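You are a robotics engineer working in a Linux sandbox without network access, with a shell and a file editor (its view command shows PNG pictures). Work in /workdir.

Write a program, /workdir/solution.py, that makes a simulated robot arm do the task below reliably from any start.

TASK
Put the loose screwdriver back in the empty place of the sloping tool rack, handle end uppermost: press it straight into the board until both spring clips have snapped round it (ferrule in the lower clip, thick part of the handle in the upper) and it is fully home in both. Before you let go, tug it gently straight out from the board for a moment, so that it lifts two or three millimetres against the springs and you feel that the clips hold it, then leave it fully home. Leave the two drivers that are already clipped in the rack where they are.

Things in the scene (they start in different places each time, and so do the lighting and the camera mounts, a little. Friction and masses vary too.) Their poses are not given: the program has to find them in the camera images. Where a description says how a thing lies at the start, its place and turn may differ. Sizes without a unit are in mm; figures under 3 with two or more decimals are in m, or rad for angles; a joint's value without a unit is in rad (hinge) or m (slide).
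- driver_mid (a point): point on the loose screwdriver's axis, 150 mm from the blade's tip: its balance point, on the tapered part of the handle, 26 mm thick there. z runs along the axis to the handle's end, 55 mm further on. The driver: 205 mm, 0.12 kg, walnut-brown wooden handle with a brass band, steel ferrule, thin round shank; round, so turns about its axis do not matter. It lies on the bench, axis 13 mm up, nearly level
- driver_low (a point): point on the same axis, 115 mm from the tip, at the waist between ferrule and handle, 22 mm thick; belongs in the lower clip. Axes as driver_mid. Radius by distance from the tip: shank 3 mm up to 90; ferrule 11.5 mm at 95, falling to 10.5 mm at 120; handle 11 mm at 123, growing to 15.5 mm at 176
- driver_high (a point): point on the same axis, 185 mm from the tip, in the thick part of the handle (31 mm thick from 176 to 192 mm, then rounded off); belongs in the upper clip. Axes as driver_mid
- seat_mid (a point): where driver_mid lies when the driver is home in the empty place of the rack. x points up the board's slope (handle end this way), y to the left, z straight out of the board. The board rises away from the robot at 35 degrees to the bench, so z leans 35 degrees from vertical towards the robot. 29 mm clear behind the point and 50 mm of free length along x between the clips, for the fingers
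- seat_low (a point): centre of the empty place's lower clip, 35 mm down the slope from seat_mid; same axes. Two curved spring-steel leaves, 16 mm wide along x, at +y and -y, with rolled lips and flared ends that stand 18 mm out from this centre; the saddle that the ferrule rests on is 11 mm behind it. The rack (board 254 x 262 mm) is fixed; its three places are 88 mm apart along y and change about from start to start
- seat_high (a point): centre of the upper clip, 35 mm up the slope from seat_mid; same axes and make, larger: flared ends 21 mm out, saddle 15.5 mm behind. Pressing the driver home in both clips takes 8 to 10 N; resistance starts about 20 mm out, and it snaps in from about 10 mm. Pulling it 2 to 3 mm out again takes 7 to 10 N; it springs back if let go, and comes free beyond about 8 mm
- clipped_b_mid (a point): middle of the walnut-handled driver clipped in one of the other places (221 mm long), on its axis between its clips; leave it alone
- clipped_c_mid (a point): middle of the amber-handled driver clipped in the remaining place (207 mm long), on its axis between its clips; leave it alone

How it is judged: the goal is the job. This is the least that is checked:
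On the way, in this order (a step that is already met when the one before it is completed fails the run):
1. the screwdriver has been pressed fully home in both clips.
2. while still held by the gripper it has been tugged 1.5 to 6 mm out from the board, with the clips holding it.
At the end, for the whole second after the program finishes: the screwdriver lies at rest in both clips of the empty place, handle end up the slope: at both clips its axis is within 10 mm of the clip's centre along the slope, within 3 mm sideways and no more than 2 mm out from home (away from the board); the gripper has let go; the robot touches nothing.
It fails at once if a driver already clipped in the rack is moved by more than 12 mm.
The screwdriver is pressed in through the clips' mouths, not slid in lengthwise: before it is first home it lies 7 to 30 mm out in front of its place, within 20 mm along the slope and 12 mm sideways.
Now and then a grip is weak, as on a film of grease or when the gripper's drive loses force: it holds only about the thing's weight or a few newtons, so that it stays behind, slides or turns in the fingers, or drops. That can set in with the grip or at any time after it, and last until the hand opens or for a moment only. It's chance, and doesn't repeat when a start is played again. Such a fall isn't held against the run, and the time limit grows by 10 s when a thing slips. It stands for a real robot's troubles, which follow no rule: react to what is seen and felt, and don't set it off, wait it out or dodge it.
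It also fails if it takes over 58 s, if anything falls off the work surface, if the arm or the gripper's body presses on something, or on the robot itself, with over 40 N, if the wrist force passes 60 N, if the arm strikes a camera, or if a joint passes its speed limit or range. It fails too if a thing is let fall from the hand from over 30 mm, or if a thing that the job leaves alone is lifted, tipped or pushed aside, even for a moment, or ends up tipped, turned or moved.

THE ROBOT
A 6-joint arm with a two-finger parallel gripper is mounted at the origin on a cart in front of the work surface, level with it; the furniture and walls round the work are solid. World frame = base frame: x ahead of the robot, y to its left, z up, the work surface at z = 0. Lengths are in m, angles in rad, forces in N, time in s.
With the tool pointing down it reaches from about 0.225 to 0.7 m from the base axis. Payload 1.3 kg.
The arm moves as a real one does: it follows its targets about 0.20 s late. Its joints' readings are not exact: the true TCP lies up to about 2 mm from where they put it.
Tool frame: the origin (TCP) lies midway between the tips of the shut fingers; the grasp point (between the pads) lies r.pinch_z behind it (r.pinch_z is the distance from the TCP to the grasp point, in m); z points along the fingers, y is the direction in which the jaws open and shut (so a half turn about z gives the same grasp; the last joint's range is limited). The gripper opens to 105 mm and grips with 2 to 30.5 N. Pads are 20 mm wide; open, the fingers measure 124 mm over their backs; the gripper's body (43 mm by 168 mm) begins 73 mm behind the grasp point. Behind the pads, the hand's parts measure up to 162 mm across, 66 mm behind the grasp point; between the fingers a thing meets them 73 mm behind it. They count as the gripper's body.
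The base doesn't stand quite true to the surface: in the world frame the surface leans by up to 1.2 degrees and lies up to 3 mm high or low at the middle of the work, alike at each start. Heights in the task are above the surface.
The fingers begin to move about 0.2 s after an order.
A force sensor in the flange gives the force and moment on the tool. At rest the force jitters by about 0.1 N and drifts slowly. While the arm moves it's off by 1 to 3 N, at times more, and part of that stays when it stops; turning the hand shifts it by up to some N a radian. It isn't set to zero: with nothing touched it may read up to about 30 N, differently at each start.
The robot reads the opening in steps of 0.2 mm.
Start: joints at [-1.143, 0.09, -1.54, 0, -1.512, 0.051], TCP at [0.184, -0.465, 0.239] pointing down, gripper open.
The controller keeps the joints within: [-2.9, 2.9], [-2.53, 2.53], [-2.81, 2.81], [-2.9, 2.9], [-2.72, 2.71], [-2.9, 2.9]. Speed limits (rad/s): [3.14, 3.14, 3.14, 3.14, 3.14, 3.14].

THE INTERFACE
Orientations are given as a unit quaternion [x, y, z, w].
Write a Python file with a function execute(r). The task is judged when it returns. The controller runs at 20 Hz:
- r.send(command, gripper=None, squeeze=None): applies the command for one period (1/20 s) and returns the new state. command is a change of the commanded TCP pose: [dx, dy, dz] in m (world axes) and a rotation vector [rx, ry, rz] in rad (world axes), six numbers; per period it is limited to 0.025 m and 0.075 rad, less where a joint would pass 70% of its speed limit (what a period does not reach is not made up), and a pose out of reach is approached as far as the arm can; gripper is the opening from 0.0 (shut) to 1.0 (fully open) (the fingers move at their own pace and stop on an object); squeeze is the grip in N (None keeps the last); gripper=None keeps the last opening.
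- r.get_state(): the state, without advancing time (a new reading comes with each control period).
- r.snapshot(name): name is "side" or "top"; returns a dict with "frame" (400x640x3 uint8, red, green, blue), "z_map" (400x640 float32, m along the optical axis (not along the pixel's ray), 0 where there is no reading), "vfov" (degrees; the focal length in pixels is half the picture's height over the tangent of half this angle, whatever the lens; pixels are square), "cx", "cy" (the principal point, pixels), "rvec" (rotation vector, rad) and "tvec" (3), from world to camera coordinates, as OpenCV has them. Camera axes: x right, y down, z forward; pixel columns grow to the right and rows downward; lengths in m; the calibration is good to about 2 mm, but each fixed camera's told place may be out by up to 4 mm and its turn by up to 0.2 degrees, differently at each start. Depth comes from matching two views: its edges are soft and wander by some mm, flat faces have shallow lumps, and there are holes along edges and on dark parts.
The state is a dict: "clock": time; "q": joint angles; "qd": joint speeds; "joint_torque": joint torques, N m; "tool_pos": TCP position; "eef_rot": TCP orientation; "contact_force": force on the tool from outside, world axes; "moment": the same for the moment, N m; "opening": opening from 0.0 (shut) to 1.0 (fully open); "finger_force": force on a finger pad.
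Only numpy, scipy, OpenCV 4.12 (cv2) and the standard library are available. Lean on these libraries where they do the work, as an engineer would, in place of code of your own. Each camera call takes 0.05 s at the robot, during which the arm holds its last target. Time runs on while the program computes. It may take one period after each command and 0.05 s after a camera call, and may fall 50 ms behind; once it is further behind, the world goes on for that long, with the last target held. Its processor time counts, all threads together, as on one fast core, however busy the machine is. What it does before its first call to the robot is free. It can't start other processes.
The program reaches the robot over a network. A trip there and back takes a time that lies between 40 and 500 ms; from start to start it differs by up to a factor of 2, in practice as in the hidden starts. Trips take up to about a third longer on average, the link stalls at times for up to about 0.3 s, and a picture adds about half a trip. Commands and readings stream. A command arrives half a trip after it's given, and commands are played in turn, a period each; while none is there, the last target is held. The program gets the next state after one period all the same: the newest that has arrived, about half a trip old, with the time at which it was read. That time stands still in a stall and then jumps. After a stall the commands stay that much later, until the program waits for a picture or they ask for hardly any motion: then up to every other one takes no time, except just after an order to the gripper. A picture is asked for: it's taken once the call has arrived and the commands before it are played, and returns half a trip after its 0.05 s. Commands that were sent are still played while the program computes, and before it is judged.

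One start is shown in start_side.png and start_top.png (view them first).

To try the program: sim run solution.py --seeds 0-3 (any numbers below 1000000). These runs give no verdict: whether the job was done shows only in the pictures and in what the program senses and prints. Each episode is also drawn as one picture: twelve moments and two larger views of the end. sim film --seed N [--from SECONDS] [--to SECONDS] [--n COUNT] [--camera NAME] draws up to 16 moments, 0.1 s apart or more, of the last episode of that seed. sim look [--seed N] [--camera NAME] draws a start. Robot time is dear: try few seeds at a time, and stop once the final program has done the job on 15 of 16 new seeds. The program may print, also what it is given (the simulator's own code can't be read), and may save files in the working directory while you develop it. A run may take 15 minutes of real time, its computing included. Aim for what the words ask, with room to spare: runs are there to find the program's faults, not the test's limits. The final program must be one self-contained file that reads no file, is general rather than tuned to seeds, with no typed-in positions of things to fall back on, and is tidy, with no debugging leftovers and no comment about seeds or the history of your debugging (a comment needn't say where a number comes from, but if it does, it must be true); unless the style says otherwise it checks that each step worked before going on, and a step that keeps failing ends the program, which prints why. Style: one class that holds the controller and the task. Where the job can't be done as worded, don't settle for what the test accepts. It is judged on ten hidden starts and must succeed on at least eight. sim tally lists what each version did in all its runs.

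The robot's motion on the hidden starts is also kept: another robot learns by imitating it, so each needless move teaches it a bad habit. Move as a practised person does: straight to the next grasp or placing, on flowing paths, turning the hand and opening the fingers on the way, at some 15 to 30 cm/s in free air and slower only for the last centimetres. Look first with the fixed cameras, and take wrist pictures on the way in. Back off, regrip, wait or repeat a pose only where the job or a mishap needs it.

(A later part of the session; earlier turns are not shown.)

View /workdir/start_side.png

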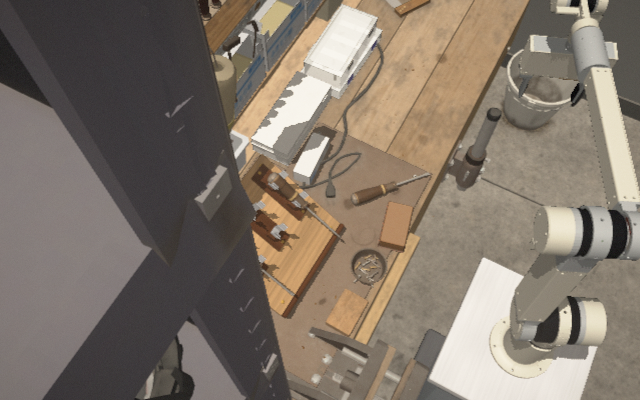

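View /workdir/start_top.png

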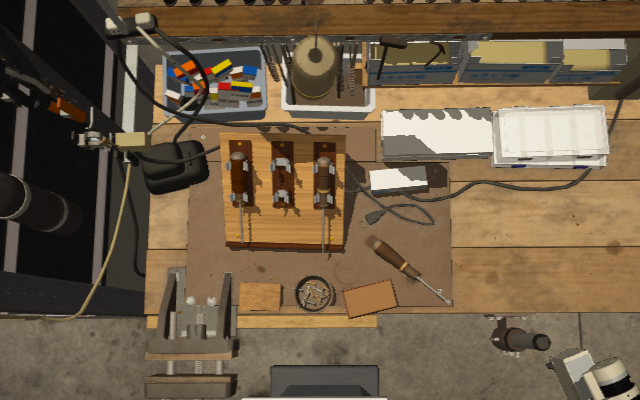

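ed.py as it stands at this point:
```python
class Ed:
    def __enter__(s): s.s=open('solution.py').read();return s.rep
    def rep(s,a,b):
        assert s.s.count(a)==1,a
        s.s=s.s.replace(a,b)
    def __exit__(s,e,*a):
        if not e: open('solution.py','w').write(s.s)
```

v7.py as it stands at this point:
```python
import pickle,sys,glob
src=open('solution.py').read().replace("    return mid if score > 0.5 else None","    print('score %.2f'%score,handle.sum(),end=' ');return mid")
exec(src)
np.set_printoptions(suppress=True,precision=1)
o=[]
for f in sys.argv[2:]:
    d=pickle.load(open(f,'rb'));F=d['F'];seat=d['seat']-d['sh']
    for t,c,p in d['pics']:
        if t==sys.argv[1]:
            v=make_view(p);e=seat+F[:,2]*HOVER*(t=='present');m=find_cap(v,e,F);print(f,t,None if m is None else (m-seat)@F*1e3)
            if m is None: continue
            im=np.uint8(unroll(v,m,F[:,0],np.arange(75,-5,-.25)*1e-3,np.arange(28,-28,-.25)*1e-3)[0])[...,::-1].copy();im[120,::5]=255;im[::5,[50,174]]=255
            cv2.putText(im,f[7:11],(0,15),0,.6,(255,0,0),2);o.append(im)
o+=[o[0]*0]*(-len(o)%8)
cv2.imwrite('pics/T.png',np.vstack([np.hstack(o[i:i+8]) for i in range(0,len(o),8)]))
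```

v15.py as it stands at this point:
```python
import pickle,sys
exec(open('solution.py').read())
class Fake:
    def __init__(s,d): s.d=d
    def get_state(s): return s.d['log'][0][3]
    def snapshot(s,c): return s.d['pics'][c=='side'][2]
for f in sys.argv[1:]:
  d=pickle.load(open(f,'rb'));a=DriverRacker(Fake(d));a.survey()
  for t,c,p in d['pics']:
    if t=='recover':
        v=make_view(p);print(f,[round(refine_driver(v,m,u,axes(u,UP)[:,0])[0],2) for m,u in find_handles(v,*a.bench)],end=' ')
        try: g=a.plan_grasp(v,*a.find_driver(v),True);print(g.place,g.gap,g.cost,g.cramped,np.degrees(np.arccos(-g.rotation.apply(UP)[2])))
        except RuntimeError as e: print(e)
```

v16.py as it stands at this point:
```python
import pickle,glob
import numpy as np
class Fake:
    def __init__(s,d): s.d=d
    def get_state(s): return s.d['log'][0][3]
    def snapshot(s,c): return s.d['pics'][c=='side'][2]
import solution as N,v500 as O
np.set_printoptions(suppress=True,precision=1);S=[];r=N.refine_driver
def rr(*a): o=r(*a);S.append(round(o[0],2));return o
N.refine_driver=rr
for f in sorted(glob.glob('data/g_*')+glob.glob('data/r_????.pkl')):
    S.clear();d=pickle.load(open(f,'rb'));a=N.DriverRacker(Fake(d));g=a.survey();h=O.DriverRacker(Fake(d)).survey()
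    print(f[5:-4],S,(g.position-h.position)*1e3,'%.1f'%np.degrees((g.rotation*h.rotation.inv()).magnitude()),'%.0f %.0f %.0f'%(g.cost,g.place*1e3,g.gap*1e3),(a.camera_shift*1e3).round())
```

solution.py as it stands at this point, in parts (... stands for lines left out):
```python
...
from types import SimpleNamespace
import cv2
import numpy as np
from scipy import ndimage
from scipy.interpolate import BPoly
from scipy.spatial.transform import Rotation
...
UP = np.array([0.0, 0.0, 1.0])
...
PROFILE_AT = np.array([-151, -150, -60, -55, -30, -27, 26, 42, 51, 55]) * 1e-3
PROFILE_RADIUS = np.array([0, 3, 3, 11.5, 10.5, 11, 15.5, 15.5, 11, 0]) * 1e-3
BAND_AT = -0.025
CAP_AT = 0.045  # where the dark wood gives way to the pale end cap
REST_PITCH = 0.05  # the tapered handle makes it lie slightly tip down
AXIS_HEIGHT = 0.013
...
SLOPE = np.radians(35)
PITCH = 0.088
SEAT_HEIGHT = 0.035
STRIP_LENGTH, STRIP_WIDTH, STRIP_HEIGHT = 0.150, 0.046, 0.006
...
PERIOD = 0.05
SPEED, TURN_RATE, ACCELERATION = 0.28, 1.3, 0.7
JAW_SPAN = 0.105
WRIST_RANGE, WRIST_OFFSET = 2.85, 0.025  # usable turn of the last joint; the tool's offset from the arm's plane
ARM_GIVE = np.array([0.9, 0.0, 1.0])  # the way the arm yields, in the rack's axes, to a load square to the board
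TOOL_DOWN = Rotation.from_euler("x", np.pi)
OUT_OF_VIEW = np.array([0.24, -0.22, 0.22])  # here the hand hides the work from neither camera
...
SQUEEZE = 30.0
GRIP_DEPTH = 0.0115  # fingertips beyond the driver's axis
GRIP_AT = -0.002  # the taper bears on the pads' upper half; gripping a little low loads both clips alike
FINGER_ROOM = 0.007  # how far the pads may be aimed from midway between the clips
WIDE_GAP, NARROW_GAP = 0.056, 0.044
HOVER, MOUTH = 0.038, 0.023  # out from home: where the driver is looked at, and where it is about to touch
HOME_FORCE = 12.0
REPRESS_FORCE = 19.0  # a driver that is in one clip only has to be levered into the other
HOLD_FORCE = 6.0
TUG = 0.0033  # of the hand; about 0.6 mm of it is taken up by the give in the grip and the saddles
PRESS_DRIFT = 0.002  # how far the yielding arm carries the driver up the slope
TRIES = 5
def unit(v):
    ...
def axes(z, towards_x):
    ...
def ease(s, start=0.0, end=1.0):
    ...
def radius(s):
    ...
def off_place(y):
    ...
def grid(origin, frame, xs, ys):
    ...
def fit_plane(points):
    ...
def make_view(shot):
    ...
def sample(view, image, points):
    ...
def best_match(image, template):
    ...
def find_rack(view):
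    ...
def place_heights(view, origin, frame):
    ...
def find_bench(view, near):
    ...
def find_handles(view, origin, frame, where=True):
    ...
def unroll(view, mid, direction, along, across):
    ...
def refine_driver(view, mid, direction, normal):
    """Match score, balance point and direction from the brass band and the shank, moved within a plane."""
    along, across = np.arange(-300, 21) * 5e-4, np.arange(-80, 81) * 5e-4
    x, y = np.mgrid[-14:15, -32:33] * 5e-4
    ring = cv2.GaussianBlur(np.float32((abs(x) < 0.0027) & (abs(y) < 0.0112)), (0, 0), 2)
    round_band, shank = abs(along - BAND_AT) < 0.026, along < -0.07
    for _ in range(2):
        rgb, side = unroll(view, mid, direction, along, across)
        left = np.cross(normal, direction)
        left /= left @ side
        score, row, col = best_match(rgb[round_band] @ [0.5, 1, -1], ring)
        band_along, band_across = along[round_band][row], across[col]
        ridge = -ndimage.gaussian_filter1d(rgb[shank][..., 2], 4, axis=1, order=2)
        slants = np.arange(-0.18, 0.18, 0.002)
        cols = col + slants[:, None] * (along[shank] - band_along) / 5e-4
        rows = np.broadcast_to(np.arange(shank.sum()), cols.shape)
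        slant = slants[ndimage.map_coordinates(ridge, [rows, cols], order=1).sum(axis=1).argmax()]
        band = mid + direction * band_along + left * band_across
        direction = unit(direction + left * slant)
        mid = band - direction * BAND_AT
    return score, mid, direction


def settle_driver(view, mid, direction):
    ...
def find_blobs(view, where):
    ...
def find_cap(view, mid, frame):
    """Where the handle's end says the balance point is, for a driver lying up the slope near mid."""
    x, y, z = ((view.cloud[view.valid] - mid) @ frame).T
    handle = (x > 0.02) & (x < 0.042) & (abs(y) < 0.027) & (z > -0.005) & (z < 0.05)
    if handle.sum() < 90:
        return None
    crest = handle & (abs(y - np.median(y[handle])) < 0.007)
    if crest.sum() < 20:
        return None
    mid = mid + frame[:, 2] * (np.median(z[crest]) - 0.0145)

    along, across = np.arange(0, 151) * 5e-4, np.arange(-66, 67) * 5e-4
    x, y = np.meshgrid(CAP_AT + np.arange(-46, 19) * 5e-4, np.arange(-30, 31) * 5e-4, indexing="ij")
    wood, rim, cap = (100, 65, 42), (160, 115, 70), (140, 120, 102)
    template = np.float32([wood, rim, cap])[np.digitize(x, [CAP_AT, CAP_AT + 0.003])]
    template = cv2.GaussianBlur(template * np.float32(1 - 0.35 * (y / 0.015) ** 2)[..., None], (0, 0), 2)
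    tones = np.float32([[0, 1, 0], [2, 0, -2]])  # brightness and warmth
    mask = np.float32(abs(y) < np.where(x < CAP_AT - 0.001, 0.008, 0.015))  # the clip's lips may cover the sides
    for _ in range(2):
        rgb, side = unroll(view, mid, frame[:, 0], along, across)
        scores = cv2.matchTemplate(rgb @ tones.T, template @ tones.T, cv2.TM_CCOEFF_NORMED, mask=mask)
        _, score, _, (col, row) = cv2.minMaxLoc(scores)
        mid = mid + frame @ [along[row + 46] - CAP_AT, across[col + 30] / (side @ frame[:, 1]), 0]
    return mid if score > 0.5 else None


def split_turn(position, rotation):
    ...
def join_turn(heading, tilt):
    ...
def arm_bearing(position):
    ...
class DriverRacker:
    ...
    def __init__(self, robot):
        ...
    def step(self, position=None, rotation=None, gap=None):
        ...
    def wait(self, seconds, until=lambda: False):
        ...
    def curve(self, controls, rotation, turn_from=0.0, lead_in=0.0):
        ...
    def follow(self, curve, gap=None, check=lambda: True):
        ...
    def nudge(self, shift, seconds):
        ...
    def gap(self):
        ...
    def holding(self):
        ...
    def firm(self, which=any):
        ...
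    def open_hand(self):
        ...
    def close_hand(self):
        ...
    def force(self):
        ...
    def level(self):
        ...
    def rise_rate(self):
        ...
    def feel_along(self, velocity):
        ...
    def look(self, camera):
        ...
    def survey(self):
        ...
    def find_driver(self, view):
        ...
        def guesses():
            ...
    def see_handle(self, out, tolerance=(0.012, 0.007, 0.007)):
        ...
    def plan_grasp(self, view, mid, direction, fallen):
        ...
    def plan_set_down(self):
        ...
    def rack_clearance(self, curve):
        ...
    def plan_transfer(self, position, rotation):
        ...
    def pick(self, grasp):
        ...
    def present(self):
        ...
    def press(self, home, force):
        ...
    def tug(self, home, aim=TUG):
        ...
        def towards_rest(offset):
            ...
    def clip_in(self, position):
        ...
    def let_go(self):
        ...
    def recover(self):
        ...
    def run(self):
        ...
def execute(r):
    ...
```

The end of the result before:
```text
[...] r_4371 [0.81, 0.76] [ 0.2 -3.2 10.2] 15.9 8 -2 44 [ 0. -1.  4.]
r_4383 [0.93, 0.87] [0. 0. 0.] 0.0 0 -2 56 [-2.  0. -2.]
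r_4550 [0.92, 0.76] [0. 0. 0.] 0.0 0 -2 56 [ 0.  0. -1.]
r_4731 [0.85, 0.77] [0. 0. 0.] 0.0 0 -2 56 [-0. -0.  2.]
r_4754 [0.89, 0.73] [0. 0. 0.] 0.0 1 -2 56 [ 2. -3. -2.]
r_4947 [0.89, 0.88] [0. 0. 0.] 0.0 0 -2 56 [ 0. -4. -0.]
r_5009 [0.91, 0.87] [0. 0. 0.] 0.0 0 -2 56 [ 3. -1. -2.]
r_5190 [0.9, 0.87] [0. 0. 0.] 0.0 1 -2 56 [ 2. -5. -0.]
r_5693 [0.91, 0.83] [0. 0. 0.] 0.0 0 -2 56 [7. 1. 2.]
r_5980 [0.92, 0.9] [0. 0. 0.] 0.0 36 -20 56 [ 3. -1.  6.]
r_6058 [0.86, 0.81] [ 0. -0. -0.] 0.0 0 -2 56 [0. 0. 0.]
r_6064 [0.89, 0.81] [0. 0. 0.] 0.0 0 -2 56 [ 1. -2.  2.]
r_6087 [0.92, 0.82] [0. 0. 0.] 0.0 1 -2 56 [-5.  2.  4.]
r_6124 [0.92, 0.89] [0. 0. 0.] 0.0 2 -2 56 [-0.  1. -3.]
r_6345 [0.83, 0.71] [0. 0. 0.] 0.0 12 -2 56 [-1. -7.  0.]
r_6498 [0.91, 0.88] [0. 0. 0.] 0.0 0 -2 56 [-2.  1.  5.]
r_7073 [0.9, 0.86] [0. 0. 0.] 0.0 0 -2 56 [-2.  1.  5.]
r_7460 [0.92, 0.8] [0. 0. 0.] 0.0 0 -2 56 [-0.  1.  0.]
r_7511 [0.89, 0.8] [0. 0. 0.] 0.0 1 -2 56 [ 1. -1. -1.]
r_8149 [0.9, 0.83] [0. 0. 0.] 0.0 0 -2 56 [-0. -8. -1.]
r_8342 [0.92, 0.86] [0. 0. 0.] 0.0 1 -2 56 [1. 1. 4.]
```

```bash
cd /workdir && cat > v17.py <<'E'
import pickle,glob,sys
from solution import *
o=[]
for f in sys.argv[1:]:
    d=pickle.load(open(f,'rb'));v=make_view(d['pics'][0][2]);rack=find_rack(v);b=find_bench(v,rack[0])
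    p,a=find_handles(v,*b)[0];s,m,e=refine_driver(v,p,a,axes(a,UP)[:,0]);print(f,s,(m-p)*1e3,np.degrees(np.arccos(a@e)))
    for mm,ee in((p,a),(m,e)):
        im=np.uint8(unroll(v,mm,ee,np.arange(70,-160,-.33)*1e-3,np.arange(40,-40,-.33)*1e-3)[0])[...,::-1].copy();im[::6,121]=255;im[288,::6]=255;o.append(im)
cv2.imwrite('pics/T.png',np.hstack(o))
E
python3 v17.py data/r_4371.pkl data/r_6345.pkl data/g_41618.pkl
```

View /workdir/pics/T.png

```text
data/r_4371.pkl 0.8099878430366516 [ 7.31708951  7.39415473 -0.08981579] 8.153894264256712
data/r_6345.pkl 0.8342598080635071 [ 1.23476916 -3.0930333   0.08815363] 0.8070130695885444
data/g_41618.pkl 0.8357174396514893 [-4.89238054 -2.23855314 -0.19266026] 5.403082907749991
```

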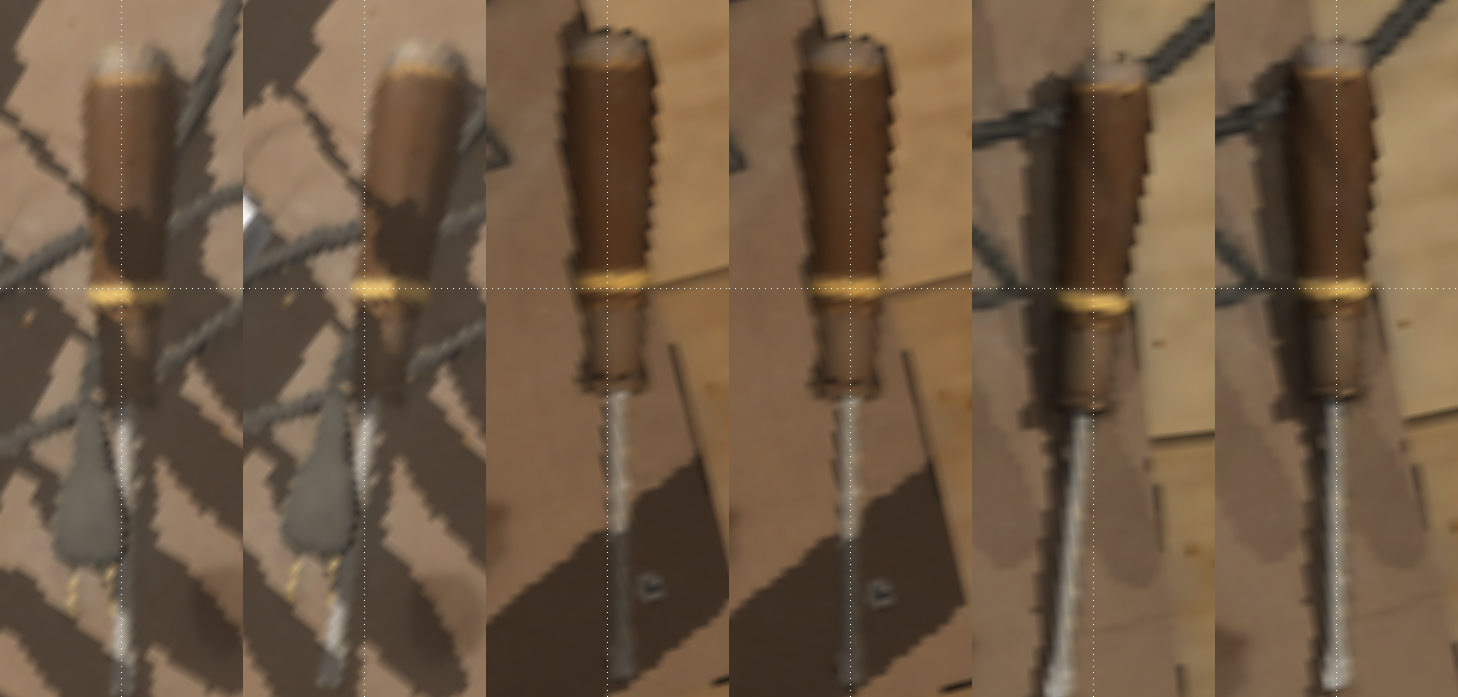

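```bash
cd /workdir && python3 - <<'E'
from ed import Ed
with Ed() as rep:
    rep("""        slants = np.arange(-0.18, 0.18, 0.002)
        cols = col + slants[:, None] * (along[shank] - band_along) / 5e-4
        rows = np.broadcast_to(np.arange(shank.sum()), cols.shape)
        slant = slants[ndimage.map_coordinates(ridge, [rows, cols], order=1).sum(axis=1).argmax()]
        band = mid + direction * band_along + left * band_across
        direction = unit(direction + left * slant)
""","""        cols = col + (shifts[:, None] + slants[:, None] * (along[shank] - band_along)) / 5e-4
        rows = np.broadcast_to(np.arange(shank.sum()), cols.shape)
        strength = cv2.remap(ridge, np.float32(cols), np.float32(rows), cv2.INTER_LINEAR).sum(axis=1)
        best = np.argmax(strength * (1 - (shifts / 0.015) ** 2))
        band = mid + direction * band_along + left * (band_across + shifts[best] / 2)
        direction = unit(direction + left * slants[best])
""")
    rep("""along < -0.07
    for _ in range(2):
""","""along < -0.07
    # The shank's line may pass a little beside the band's apparent centre, which a shadow can shift.
    shifts, slants = np.mgrid[-0.004:0.0041:0.001, -0.18:0.18:0.003].reshape(2, -1)
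    for _ in range(2):
""")
E
cat > v18.py <<'E'
import pickle,glob,sys
import numpy as np,cv2
import solution as N,v500 as O
o=[];seen=set();D=[]
for f in sorted(glob.glob('data/r_????.pkl')+glob.glob('data/g_*')):
    d=pickle.load(open(f,'rb'));k=round(d['pics'][0][2]['tvec'][0],6)
    if k in seen: continue
    seen.add(k)
    v=N.make_view(d['pics'][0][2]);rack=N.find_rack(v);b=N.find_bench(v,rack[0])
    p,a=N.find_handles(v,*b)[0]
    s,m,e=N.refine_driver(v,p,a,N.axes(a,N.UP)[:,0]);s0,m0,e0=O.refine_driver(v,p,a,N.axes(a,N.UP)[:,0])
    dd=np.linalg.norm(m-m0)*1e3;D.append(dd)
    if dd>1.3:
      print(f,'%.2f %.2f %.1f mm %.1f deg'%(s0,s,dd,np.degrees(np.arccos(e@e0))))
      for mm,ee in((m0,e0),(m,e)):
        im=np.uint8(N.unroll(v,mm,ee,np.arange(70,-160,-.5)*1e-3,np.arange(25,-25,-.5)*1e-3)[0])[...,::-1].copy();im[::6,50]=255;o.append(im)
print(len(D),np.median(D))
o+=[o[0]*0]*(-len(o)%16)
cv2.imwrite('pics/T.png',np.vstack([np.hstack(o[i:i+16]) for i in range(0,len(o),16)]))
E
python3 v18.py
```

View /workdir/pics/T.png

```text
data/g_36397.pkl 0.85 0.88 2.3 mm 1.8 deg
data/g_76161.pkl 0.87 0.88 1.6 mm 1.4 deg
data/g_78190.pkl 0.88 0.89 2.2 mm 1.6 deg
data/g_78784.pkl 0.89 0.89 1.5 mm 1.0 deg
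data/r_3590.pkl 0.87 0.87 2.2 mm 1.5 deg
data/r_3691.pkl 0.90 0.90 1.8 mm 1.8 deg
data/r_4112.pkl 0.89 0.90 1.5 mm 1.0 deg
data/r_4371.pkl 0.81 0.81 1.6 mm 1.5 deg
54 0.7712356890564117
```

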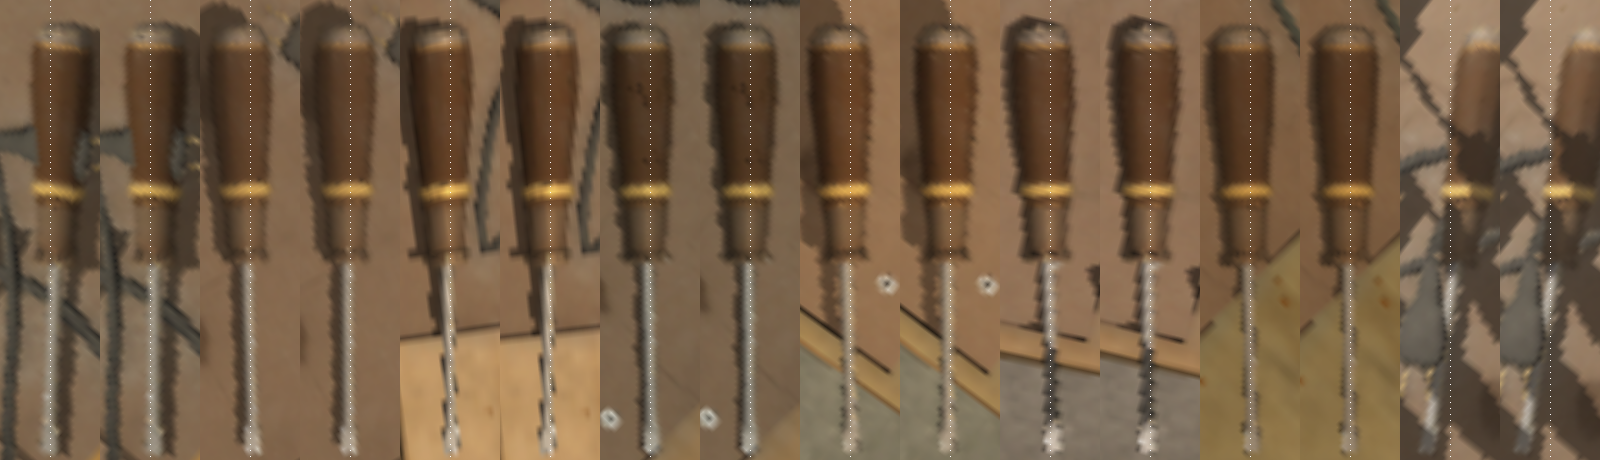

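```bash
cd /workdir && python3 - <<'E'
from ed import Ed
with Ed() as rep:
    rep("rgb[shank][..., 2], 4,","rgb[shank] @ np.float32([-0.6, 0, 1]), 4,")
E
python3 v18.py
```

View /workdir/pics/T.png

```text
data/g_36397.pkl 0.85 0.88 2.3 mm 1.8 deg
data/g_76161.pkl 0.87 0.88 1.5 mm 1.2 deg
data/g_78190.pkl 0.88 0.89 2.2 mm 1.4 deg
data/g_78784.pkl 0.89 0.89 1.4 mm 0.8 deg
data/r_3590.pkl 0.87 0.87 2.2 mm 1.5 deg
data/r_3691.pkl 0.90 0.90 1.6 mm 1.4 deg
data/r_4112.pkl 0.89 0.90 1.4 mm 0.9 deg
data/r_4371.pkl 0.81 0.80 4.8 mm 6.4 deg
54 0.7045245031523938
```

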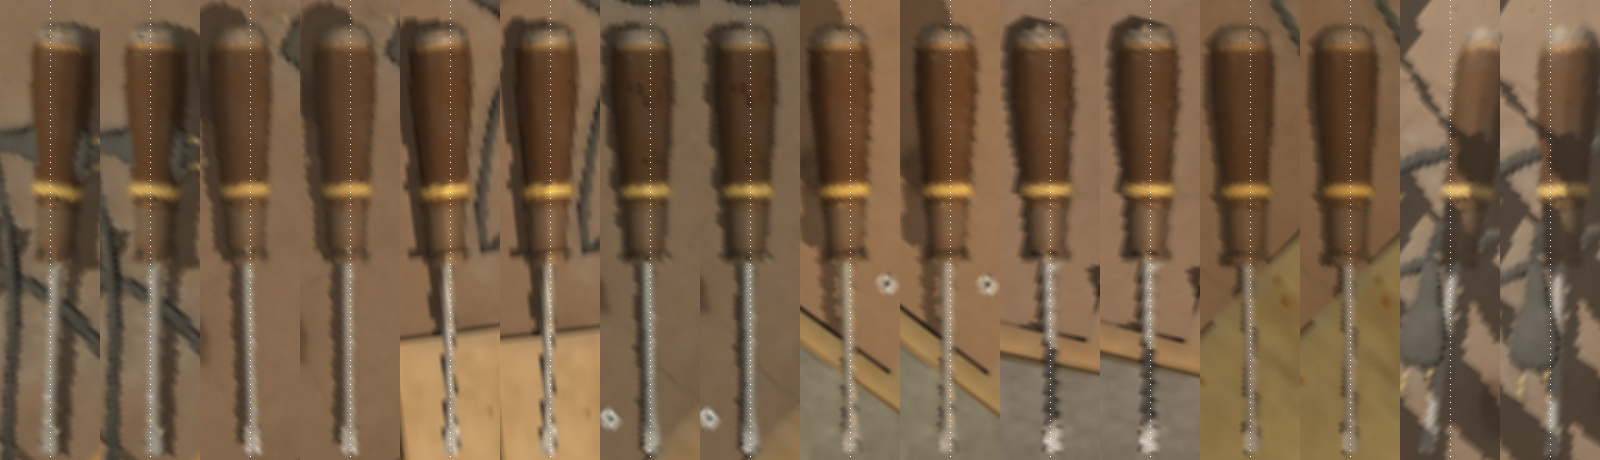

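```bash
cd /workdir && python3 - <<'E'
from ed import Ed
with Ed() as rep:
    rep("""    for _ in range(2):
        rgb, side = unroll(view, mid, frame[:, 0], along, across)
        scores = cv2.matchTemplate(rgb @ tones.T, template @ tones.T, cv2.TM_CCOEFF_NORMED, mask=mask)
        _, score, _, (col, row) = cv2.minMaxLoc(scores)
        mid = mid + frame @ [along[row + 46] - CAP_AT, across[col + 30] / (side @ frame[:, 1]), 0]
""","""
    def match(guess):
        rgb, side = unroll(view, guess, frame[:, 0], along, across)
        scores = cv2.matchTemplate(rgb @ tones.T, template @ tones.T, cv2.TM_CCOEFF_NORMED, mask=mask)
        _, best, _, (col, row) = cv2.minMaxLoc(scores)
        return best, guess + frame @ [along[row + 46] - CAP_AT, across[col + 30] / (side @ frame[:, 1]), 0]

    fits = [match(mid + frame[:, 1] * sideways) for sideways in (-0.01, 0, 0.01)]
    score, mid = match(max(fits, key=lambda fit: fit[0])[1])
""")
    rep("np.arange(-66, 67) * 5e-4","np.arange(-46, 47) * 5e-4")
E
python3 v7.py present data/r_????.pkl data/r_6064b*
```

View /workdir/pics/T.png

```text
score 0.78 135 data/r_3530.pkl present [-3.  -3.5 33.9]
score 0.79 153 data/r_3530.pkl present [-0.5 -4.  42.8]
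score 0.86 155 data/r_3547.pkl present [-1.5  1.  38.9]
score 0.85 122 data/r_3590.pkl present [  2.  -11.5  33.4]
score 0.83 118 data/r_3640.pkl present [ 6.  -0.5 40.8]
data/r_3675.pkl present None
score 0.81 136 data/r_3675.pkl present [ 5.  -1.5 36.6]
score 0.89 143 data/r_3691.pkl present [-0.5 -2.  38.6]
score 0.79 137 data/r_3822.pkl present [-2.   4.5 35.9]
score 0.75 137 data/r_4112.pkl present [ 8.  -5.5 40.3]
score 0.73 125 data/r_4112.pkl present [ 3.5 -5.  39.7]
score 0.84 138 data/r_4234.pkl present [ 1.  -2.  37.4]
score 0.81 117 data/r_4343.pkl present [ 4.   2.  37.9]
score 0.72 136 data/r_4371.pkl present [-0.5 -0.  38.5]
score 0.85 130 data/r_4383.pkl present [ 0.   0.  39.2]
score 0.86 150 data/r_4550.pkl present [-3.  -5.5 37.6]
score 0.83 126 data/r_4731.pkl present [ 1.5 -1.5 38.6]
score 0.88 123 data/r_4754.pkl present [ 3.  -3.9 40. ]
score 0.82 146 data/r_4947.pkl present [-7.  -6.  36.9]
score 0.87 154 data/r_5009.pkl present [-2.5 -7.  37.7]
score 0.82 158 data/r_5190.pkl present [-2.  -2.5 39.6]
score 0.79 121 data/r_5693.pkl present [-0.   1.5 36.1]
score 0.85 128 data/r_5980.pkl present [-0.5 -3.5 38.1]
score 0.81 110 data/r_6058.pkl present [ 3.5  7.  32.6]
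score 0.73 119 data/r_6064.pkl present [-9.5 -8.5 34.2]
score 0.72 139 data/r_6064.pkl present [-9.5 -8.  51.1]
score 0.72 141 data/r_6064.pkl present [-9.  -8.5 36.8]
score 0.75 145 data/r_6064.pkl present [ 2.5 -7.5 36.8]
score 0.87 142 data/r_6087.pkl present [ 2.  -1.  40.5]
score 0.79 145 data/r_6124.pkl present [ 2.  -0.  37.6]
score 0.87 127 data/r_6345.pkl present [-2.  -4.5 38.5]
score 0.85 142 data/r_6498.pkl present [-3.5 -3.5 40.6]
score 0.88 131 data/r_7073.pkl present [ 1.   0.5 38.2]
score 0.89 120 data/r_7460.pkl present [-0.5 -1.5 36.4]
score 0.81 129 data/r_7511.pkl present [ 1.5 -1.  35.5]
score 0.88 133 data/r_8149.pkl present [-1.5 -7.5 38.2]
score 0.82 142 data/r_8342.pkl present [ 4.5  0.  37.5]
score 0.73 119 data/r_6064b.pkl present [-9.5 -8.5 34.2]
score 0.72 139 data/r_6064b.pkl present [-9.5 -8.  51.1]
score 0.72 141 data/r_6064b.pkl present [-9.  -8.5 36.8]
score 0.75 145 data/r_6064b.pkl present [ 2.5 -7.5 36.8]
```

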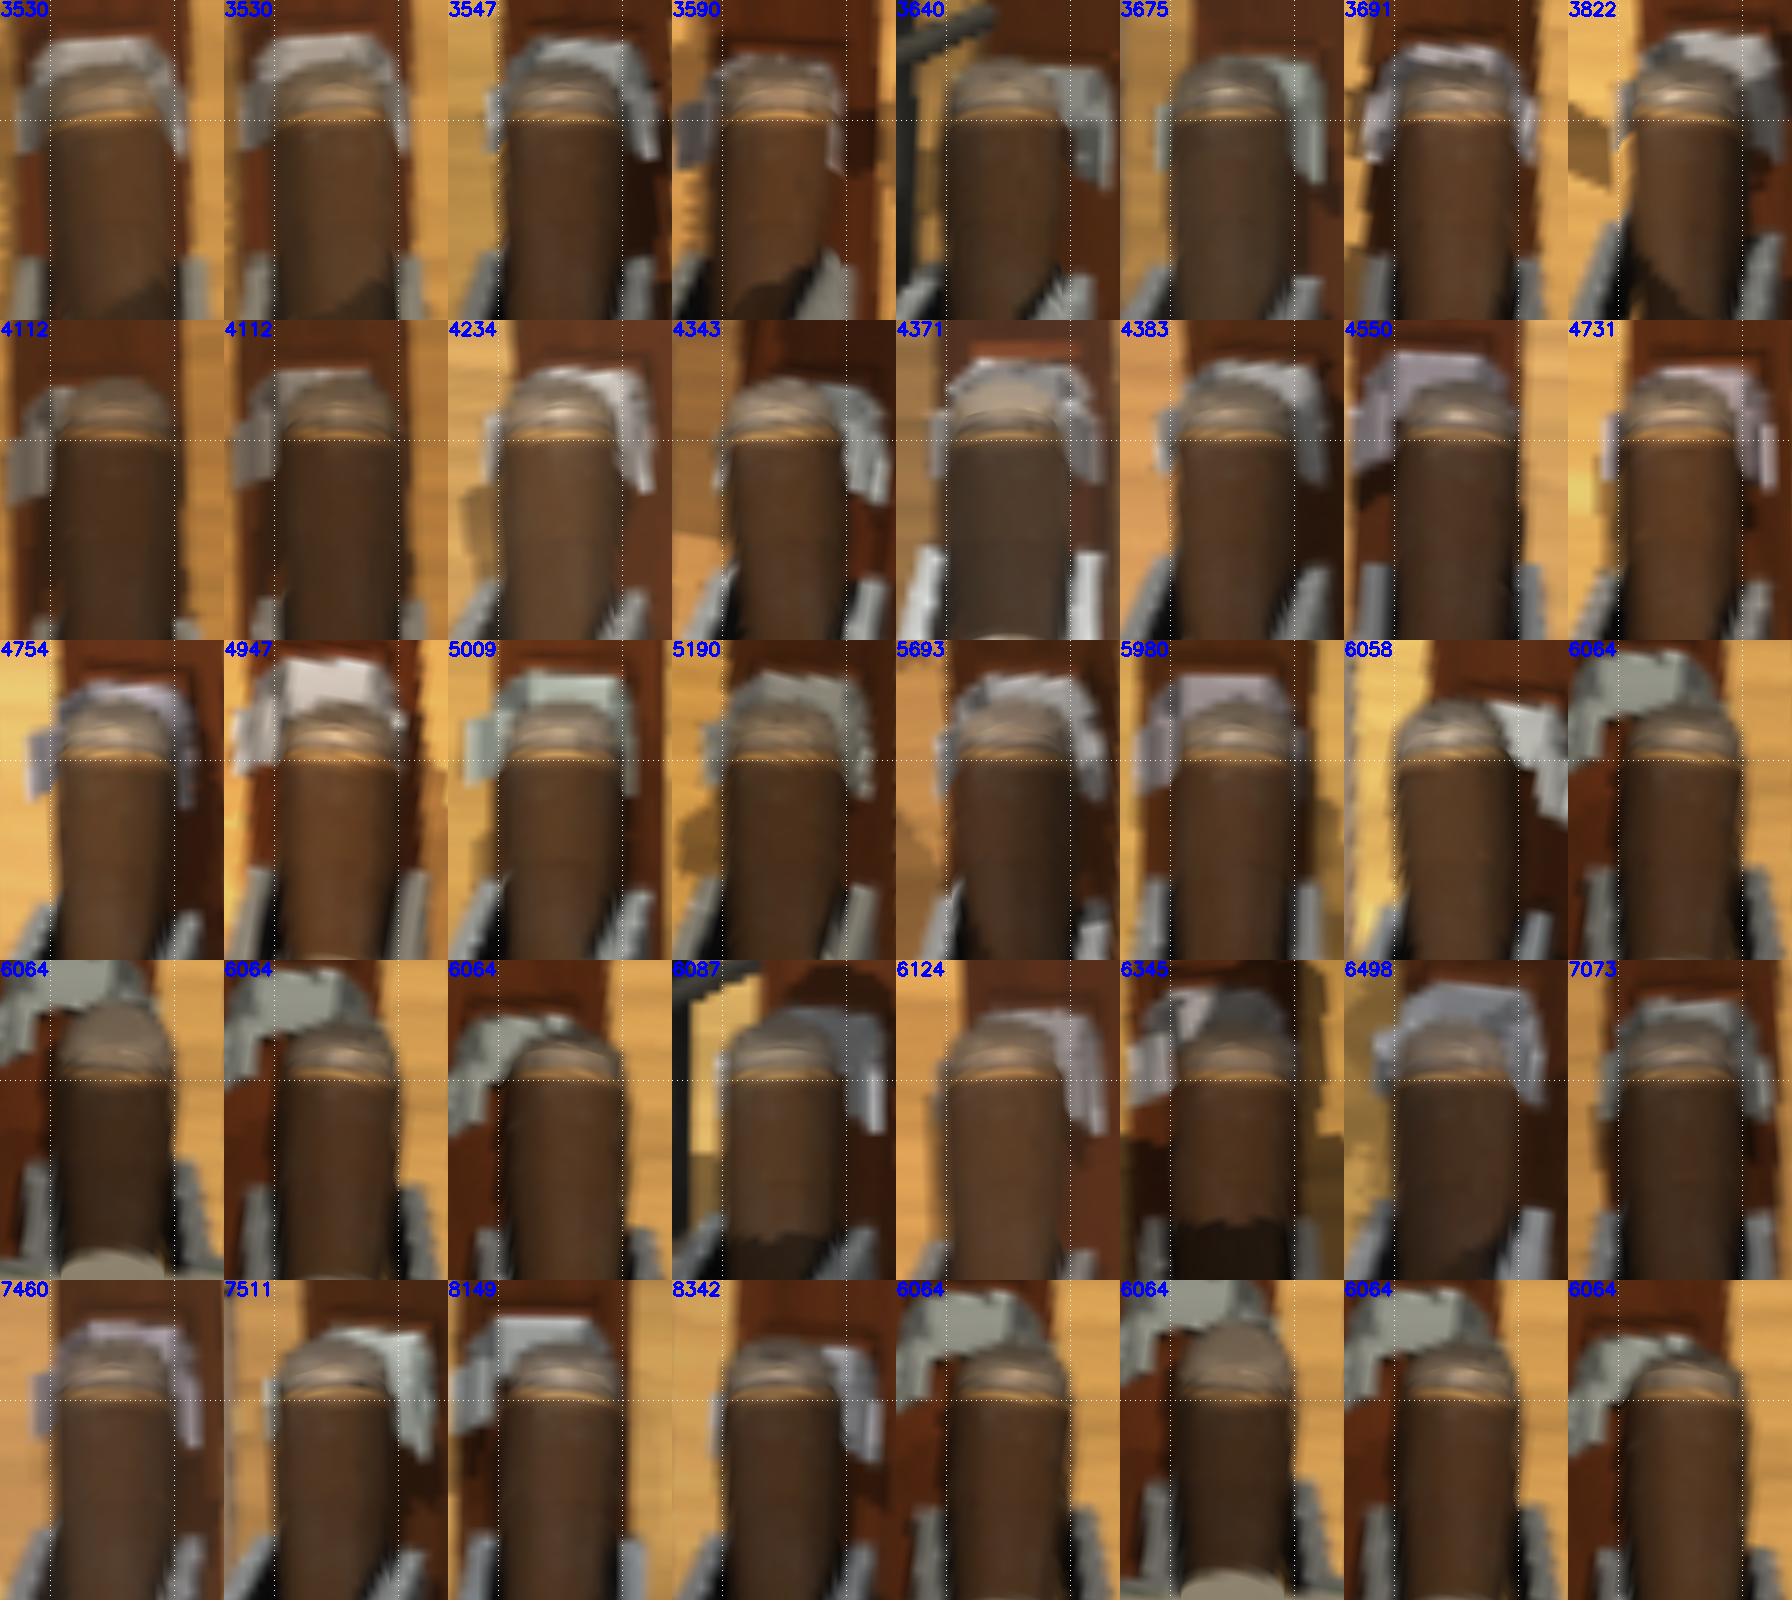

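```bash
cd /workdir && python3 v7.py let_go data/r_????.pkl; python3 v15.py data/drop* 2>&1 | tail -20; cat solution.py dev.part > dev.py; sim run dev.py --seeds 511,513
```

```text
score 0.69 200 data/r_3530.pkl let_go [-3.  -1.5  1.5]
score 0.82 205 data/r_3547.pkl let_go [ 1.5  0.5 -2.4]
score 0.80 188 data/r_3590.pkl let_go [ 1.5 -1.5  0.8]
score 0.81 174 data/r_3640.pkl let_go [-0.5 -0.5 -3.1]
score 0.81 183 data/r_3675.pkl let_go [ 3.   0.5 -1.9]
score 0.82 204 data/r_3691.pkl let_go [-4.5 -0.  -0.6]
score 0.70 189 data/r_3822.pkl let_go [ 1.   3.5 -0.6]
score 0.71 182 data/r_3822.pkl let_go [ 1.   3.5 -1.3]
score 0.70 195 data/r_3822.pkl let_go [ 1.   3.5 -0.9]
score 0.71 195 data/r_4112.pkl let_go [1.5 1.  3. ]
score 0.84 198 data/r_4234.pkl let_go [ 2.   0.  -2.4]
score 0.83 205 data/r_4343.pkl let_go [1.  1.  0.4]
score 0.64 192 data/r_4371.pkl let_go [-3.5 -1.   3.3]
score 0.81 177 data/r_4383.pkl let_go [1.  1.5 1.6]
score 0.82 174 data/r_4383.pkl let_go [ 0.5  2.  -0.1]
score 0.81 185 data/r_4383.pkl let_go [1.5 2.  1.1]
score 0.84 209 data/r_4550.pkl let_go [2.5 0.  1. ]
score 0.85 203 data/r_4550.pkl let_go [ 2.  -0.   1.3]
score 0.85 209 data/r_4550.pkl let_go [ 0.5 -0.   0.4]
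score 0.86 198 data/r_4550.pkl let_go [ 0.5 -0.   2. ]
score 0.81 197 data/r_4731.pkl let_go [ 2.   0.  -1.6]
score 0.83 194 data/r_4754.pkl let_go [1.  1.  0.2]
score 0.77 189 data/r_4947.pkl let_go [2.  0.5 0.6]
score 0.80 205 data/r_5009.pkl let_go [-3.5 -0.5 -2.4]
score 0.79 221 data/r_5190.pkl let_go [ 1.  -0.5  1. ]
score 0.72 183 data/r_5693.pkl let_go [ 6.5  2.  -0.9]
score 0.81 178 data/r_5980.pkl let_go [-2.5  1.  -1.3]
score 0.88 177 data/r_6058.pkl let_go [ 4.   1.  -2.1]
score 0.74 231 data/r_6064.pkl let_go [-16.   -1.   -3.7]
score 0.76 231 data/r_6064.pkl let_go [-14.   -1.   -2.2]
score 0.82 186 data/r_6087.pkl let_go [ 1.5 -0.5  0.8]
score 0.84 187 data/r_6124.pkl let_go [ 4.5  0.  -2.7]
score 0.83 192 data/r_6345.pkl let_go [ 4.5  0.5 -1.4]
score 0.76 210 data/r_6498.pkl let_go [-0.5 -1.   2.6]
score 0.84 201 data/r_7073.pkl let_go [ 4.  -0.5  0.8]
score 0.86 185 data/r_7460.pkl let_go [4.5 0.  3.5]
score 0.82 171 data/r_7511.pkl let_go [ 5.   0.5 -2.7]
score 0.86 180 data/r_8149.pkl let_go [-1.  -0.5  0.3]
score 0.84 216 data/r_8342.pkl let_go [-0.5  0.   0.7]
data/drop13.pkl [0.93, 0.55, 0.43] -0.002 0.044 6.0 True 2.224883279948691
data/drop15.pkl [0.91, 0.44] -0.042 0.03016 27.0 True 3.4452275610438505
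data/drop229.pkl [0.44] 0.03 0.056 20.0 True 1.8012067364538324
data/drop229.pkl [0.44, 0.24, 0.44] 0.03 0.056 25.0 True 1.80120673266066
data/drop229.pkl [0.91, 0.44] -0.002 0.056 0.0 True 3.840214763257671
seed 511: ran (16.46 s, 0.47 s of it while the program computed)
  peaks (forces smoothed over 0.04 s; joint_speed as a share of its limit): {'wrist_N': 15.75, 'joint_speed': 0.31}
  printed:
    pick t=4.2 gap 28.0 q6 0.53 tilt 2 F [0.1 0.4 1.0] at [ 549.8 -240.9   -0.4] grasp -2 56 False False
      seen present [-9.0 -8.0 34.7]
    press t=9.4 True end [4.6 6.2 3.9] F [-2.5  6.0 12.0] snap 7.5 maxFy 6.1 gap 28.0
    Tug: the hand lifted 2.0 mm against up to 10.1 N.
    Tug: the hand lifted 3.5 mm against up to 10.0 N.
    tug t=13.5 True lift 3.54 pull 10.0 push 6.3 back 0.92 [1.1 6.6 2.1]
    tug t=13.5 True lift 3.54 pull 10.1 push 14.8 back 0.92 [1.1 6.6 2.1]
      seen let_go [-1.5 -0.5  0.0]
    Let go: the driver is seen in its place, -1.5 mm along the slope.
    The driver is home in both clips, and they held when it was tugged.
    data/r_6064.pkl
seed 513: ran (15.27 s, 0.38 s of it while the program computed)
  peaks (forces smoothed over 0.04 s; joint_speed as a share of its limit): {'wrist_N': 25.34, 'joint_speed': 0.22}
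  printed:
    pick t=5.6 gap 28.2 q6 0.73 tilt 2 F [ 0.3 -0.2  0.5] at [ 593.9 -218.5    0.6] grasp -2 44 True False
      seen present [ 4.0 -0.0 38.7]
    press t=10.0 True end [-8.3 -0.4  4.7] F [-6.4 -2.4 19.4] snap 10.8 maxFy 2.9 gap 27.7
    Tug: the hand lifted 2.7 mm against up to 10.1 N.
    tug t=12.3 True lift 2.73 pull 10.1 push 25.4 back 0.41 [-2.7 -0.9  6.2]
      seen let_go [-4.0 -1.0  3.8]
    Let go: the driver is seen in its place, -4.0 mm along the slope.
    The driver is home in both clips, and they held when it was tugged.
    data/r_4371.pkl
seed 511 drawn, picture: /workdir/pics/film_152_511.png
seed 513 drawn, picture: /workdir/pics/film_152_513.png
2 run
```

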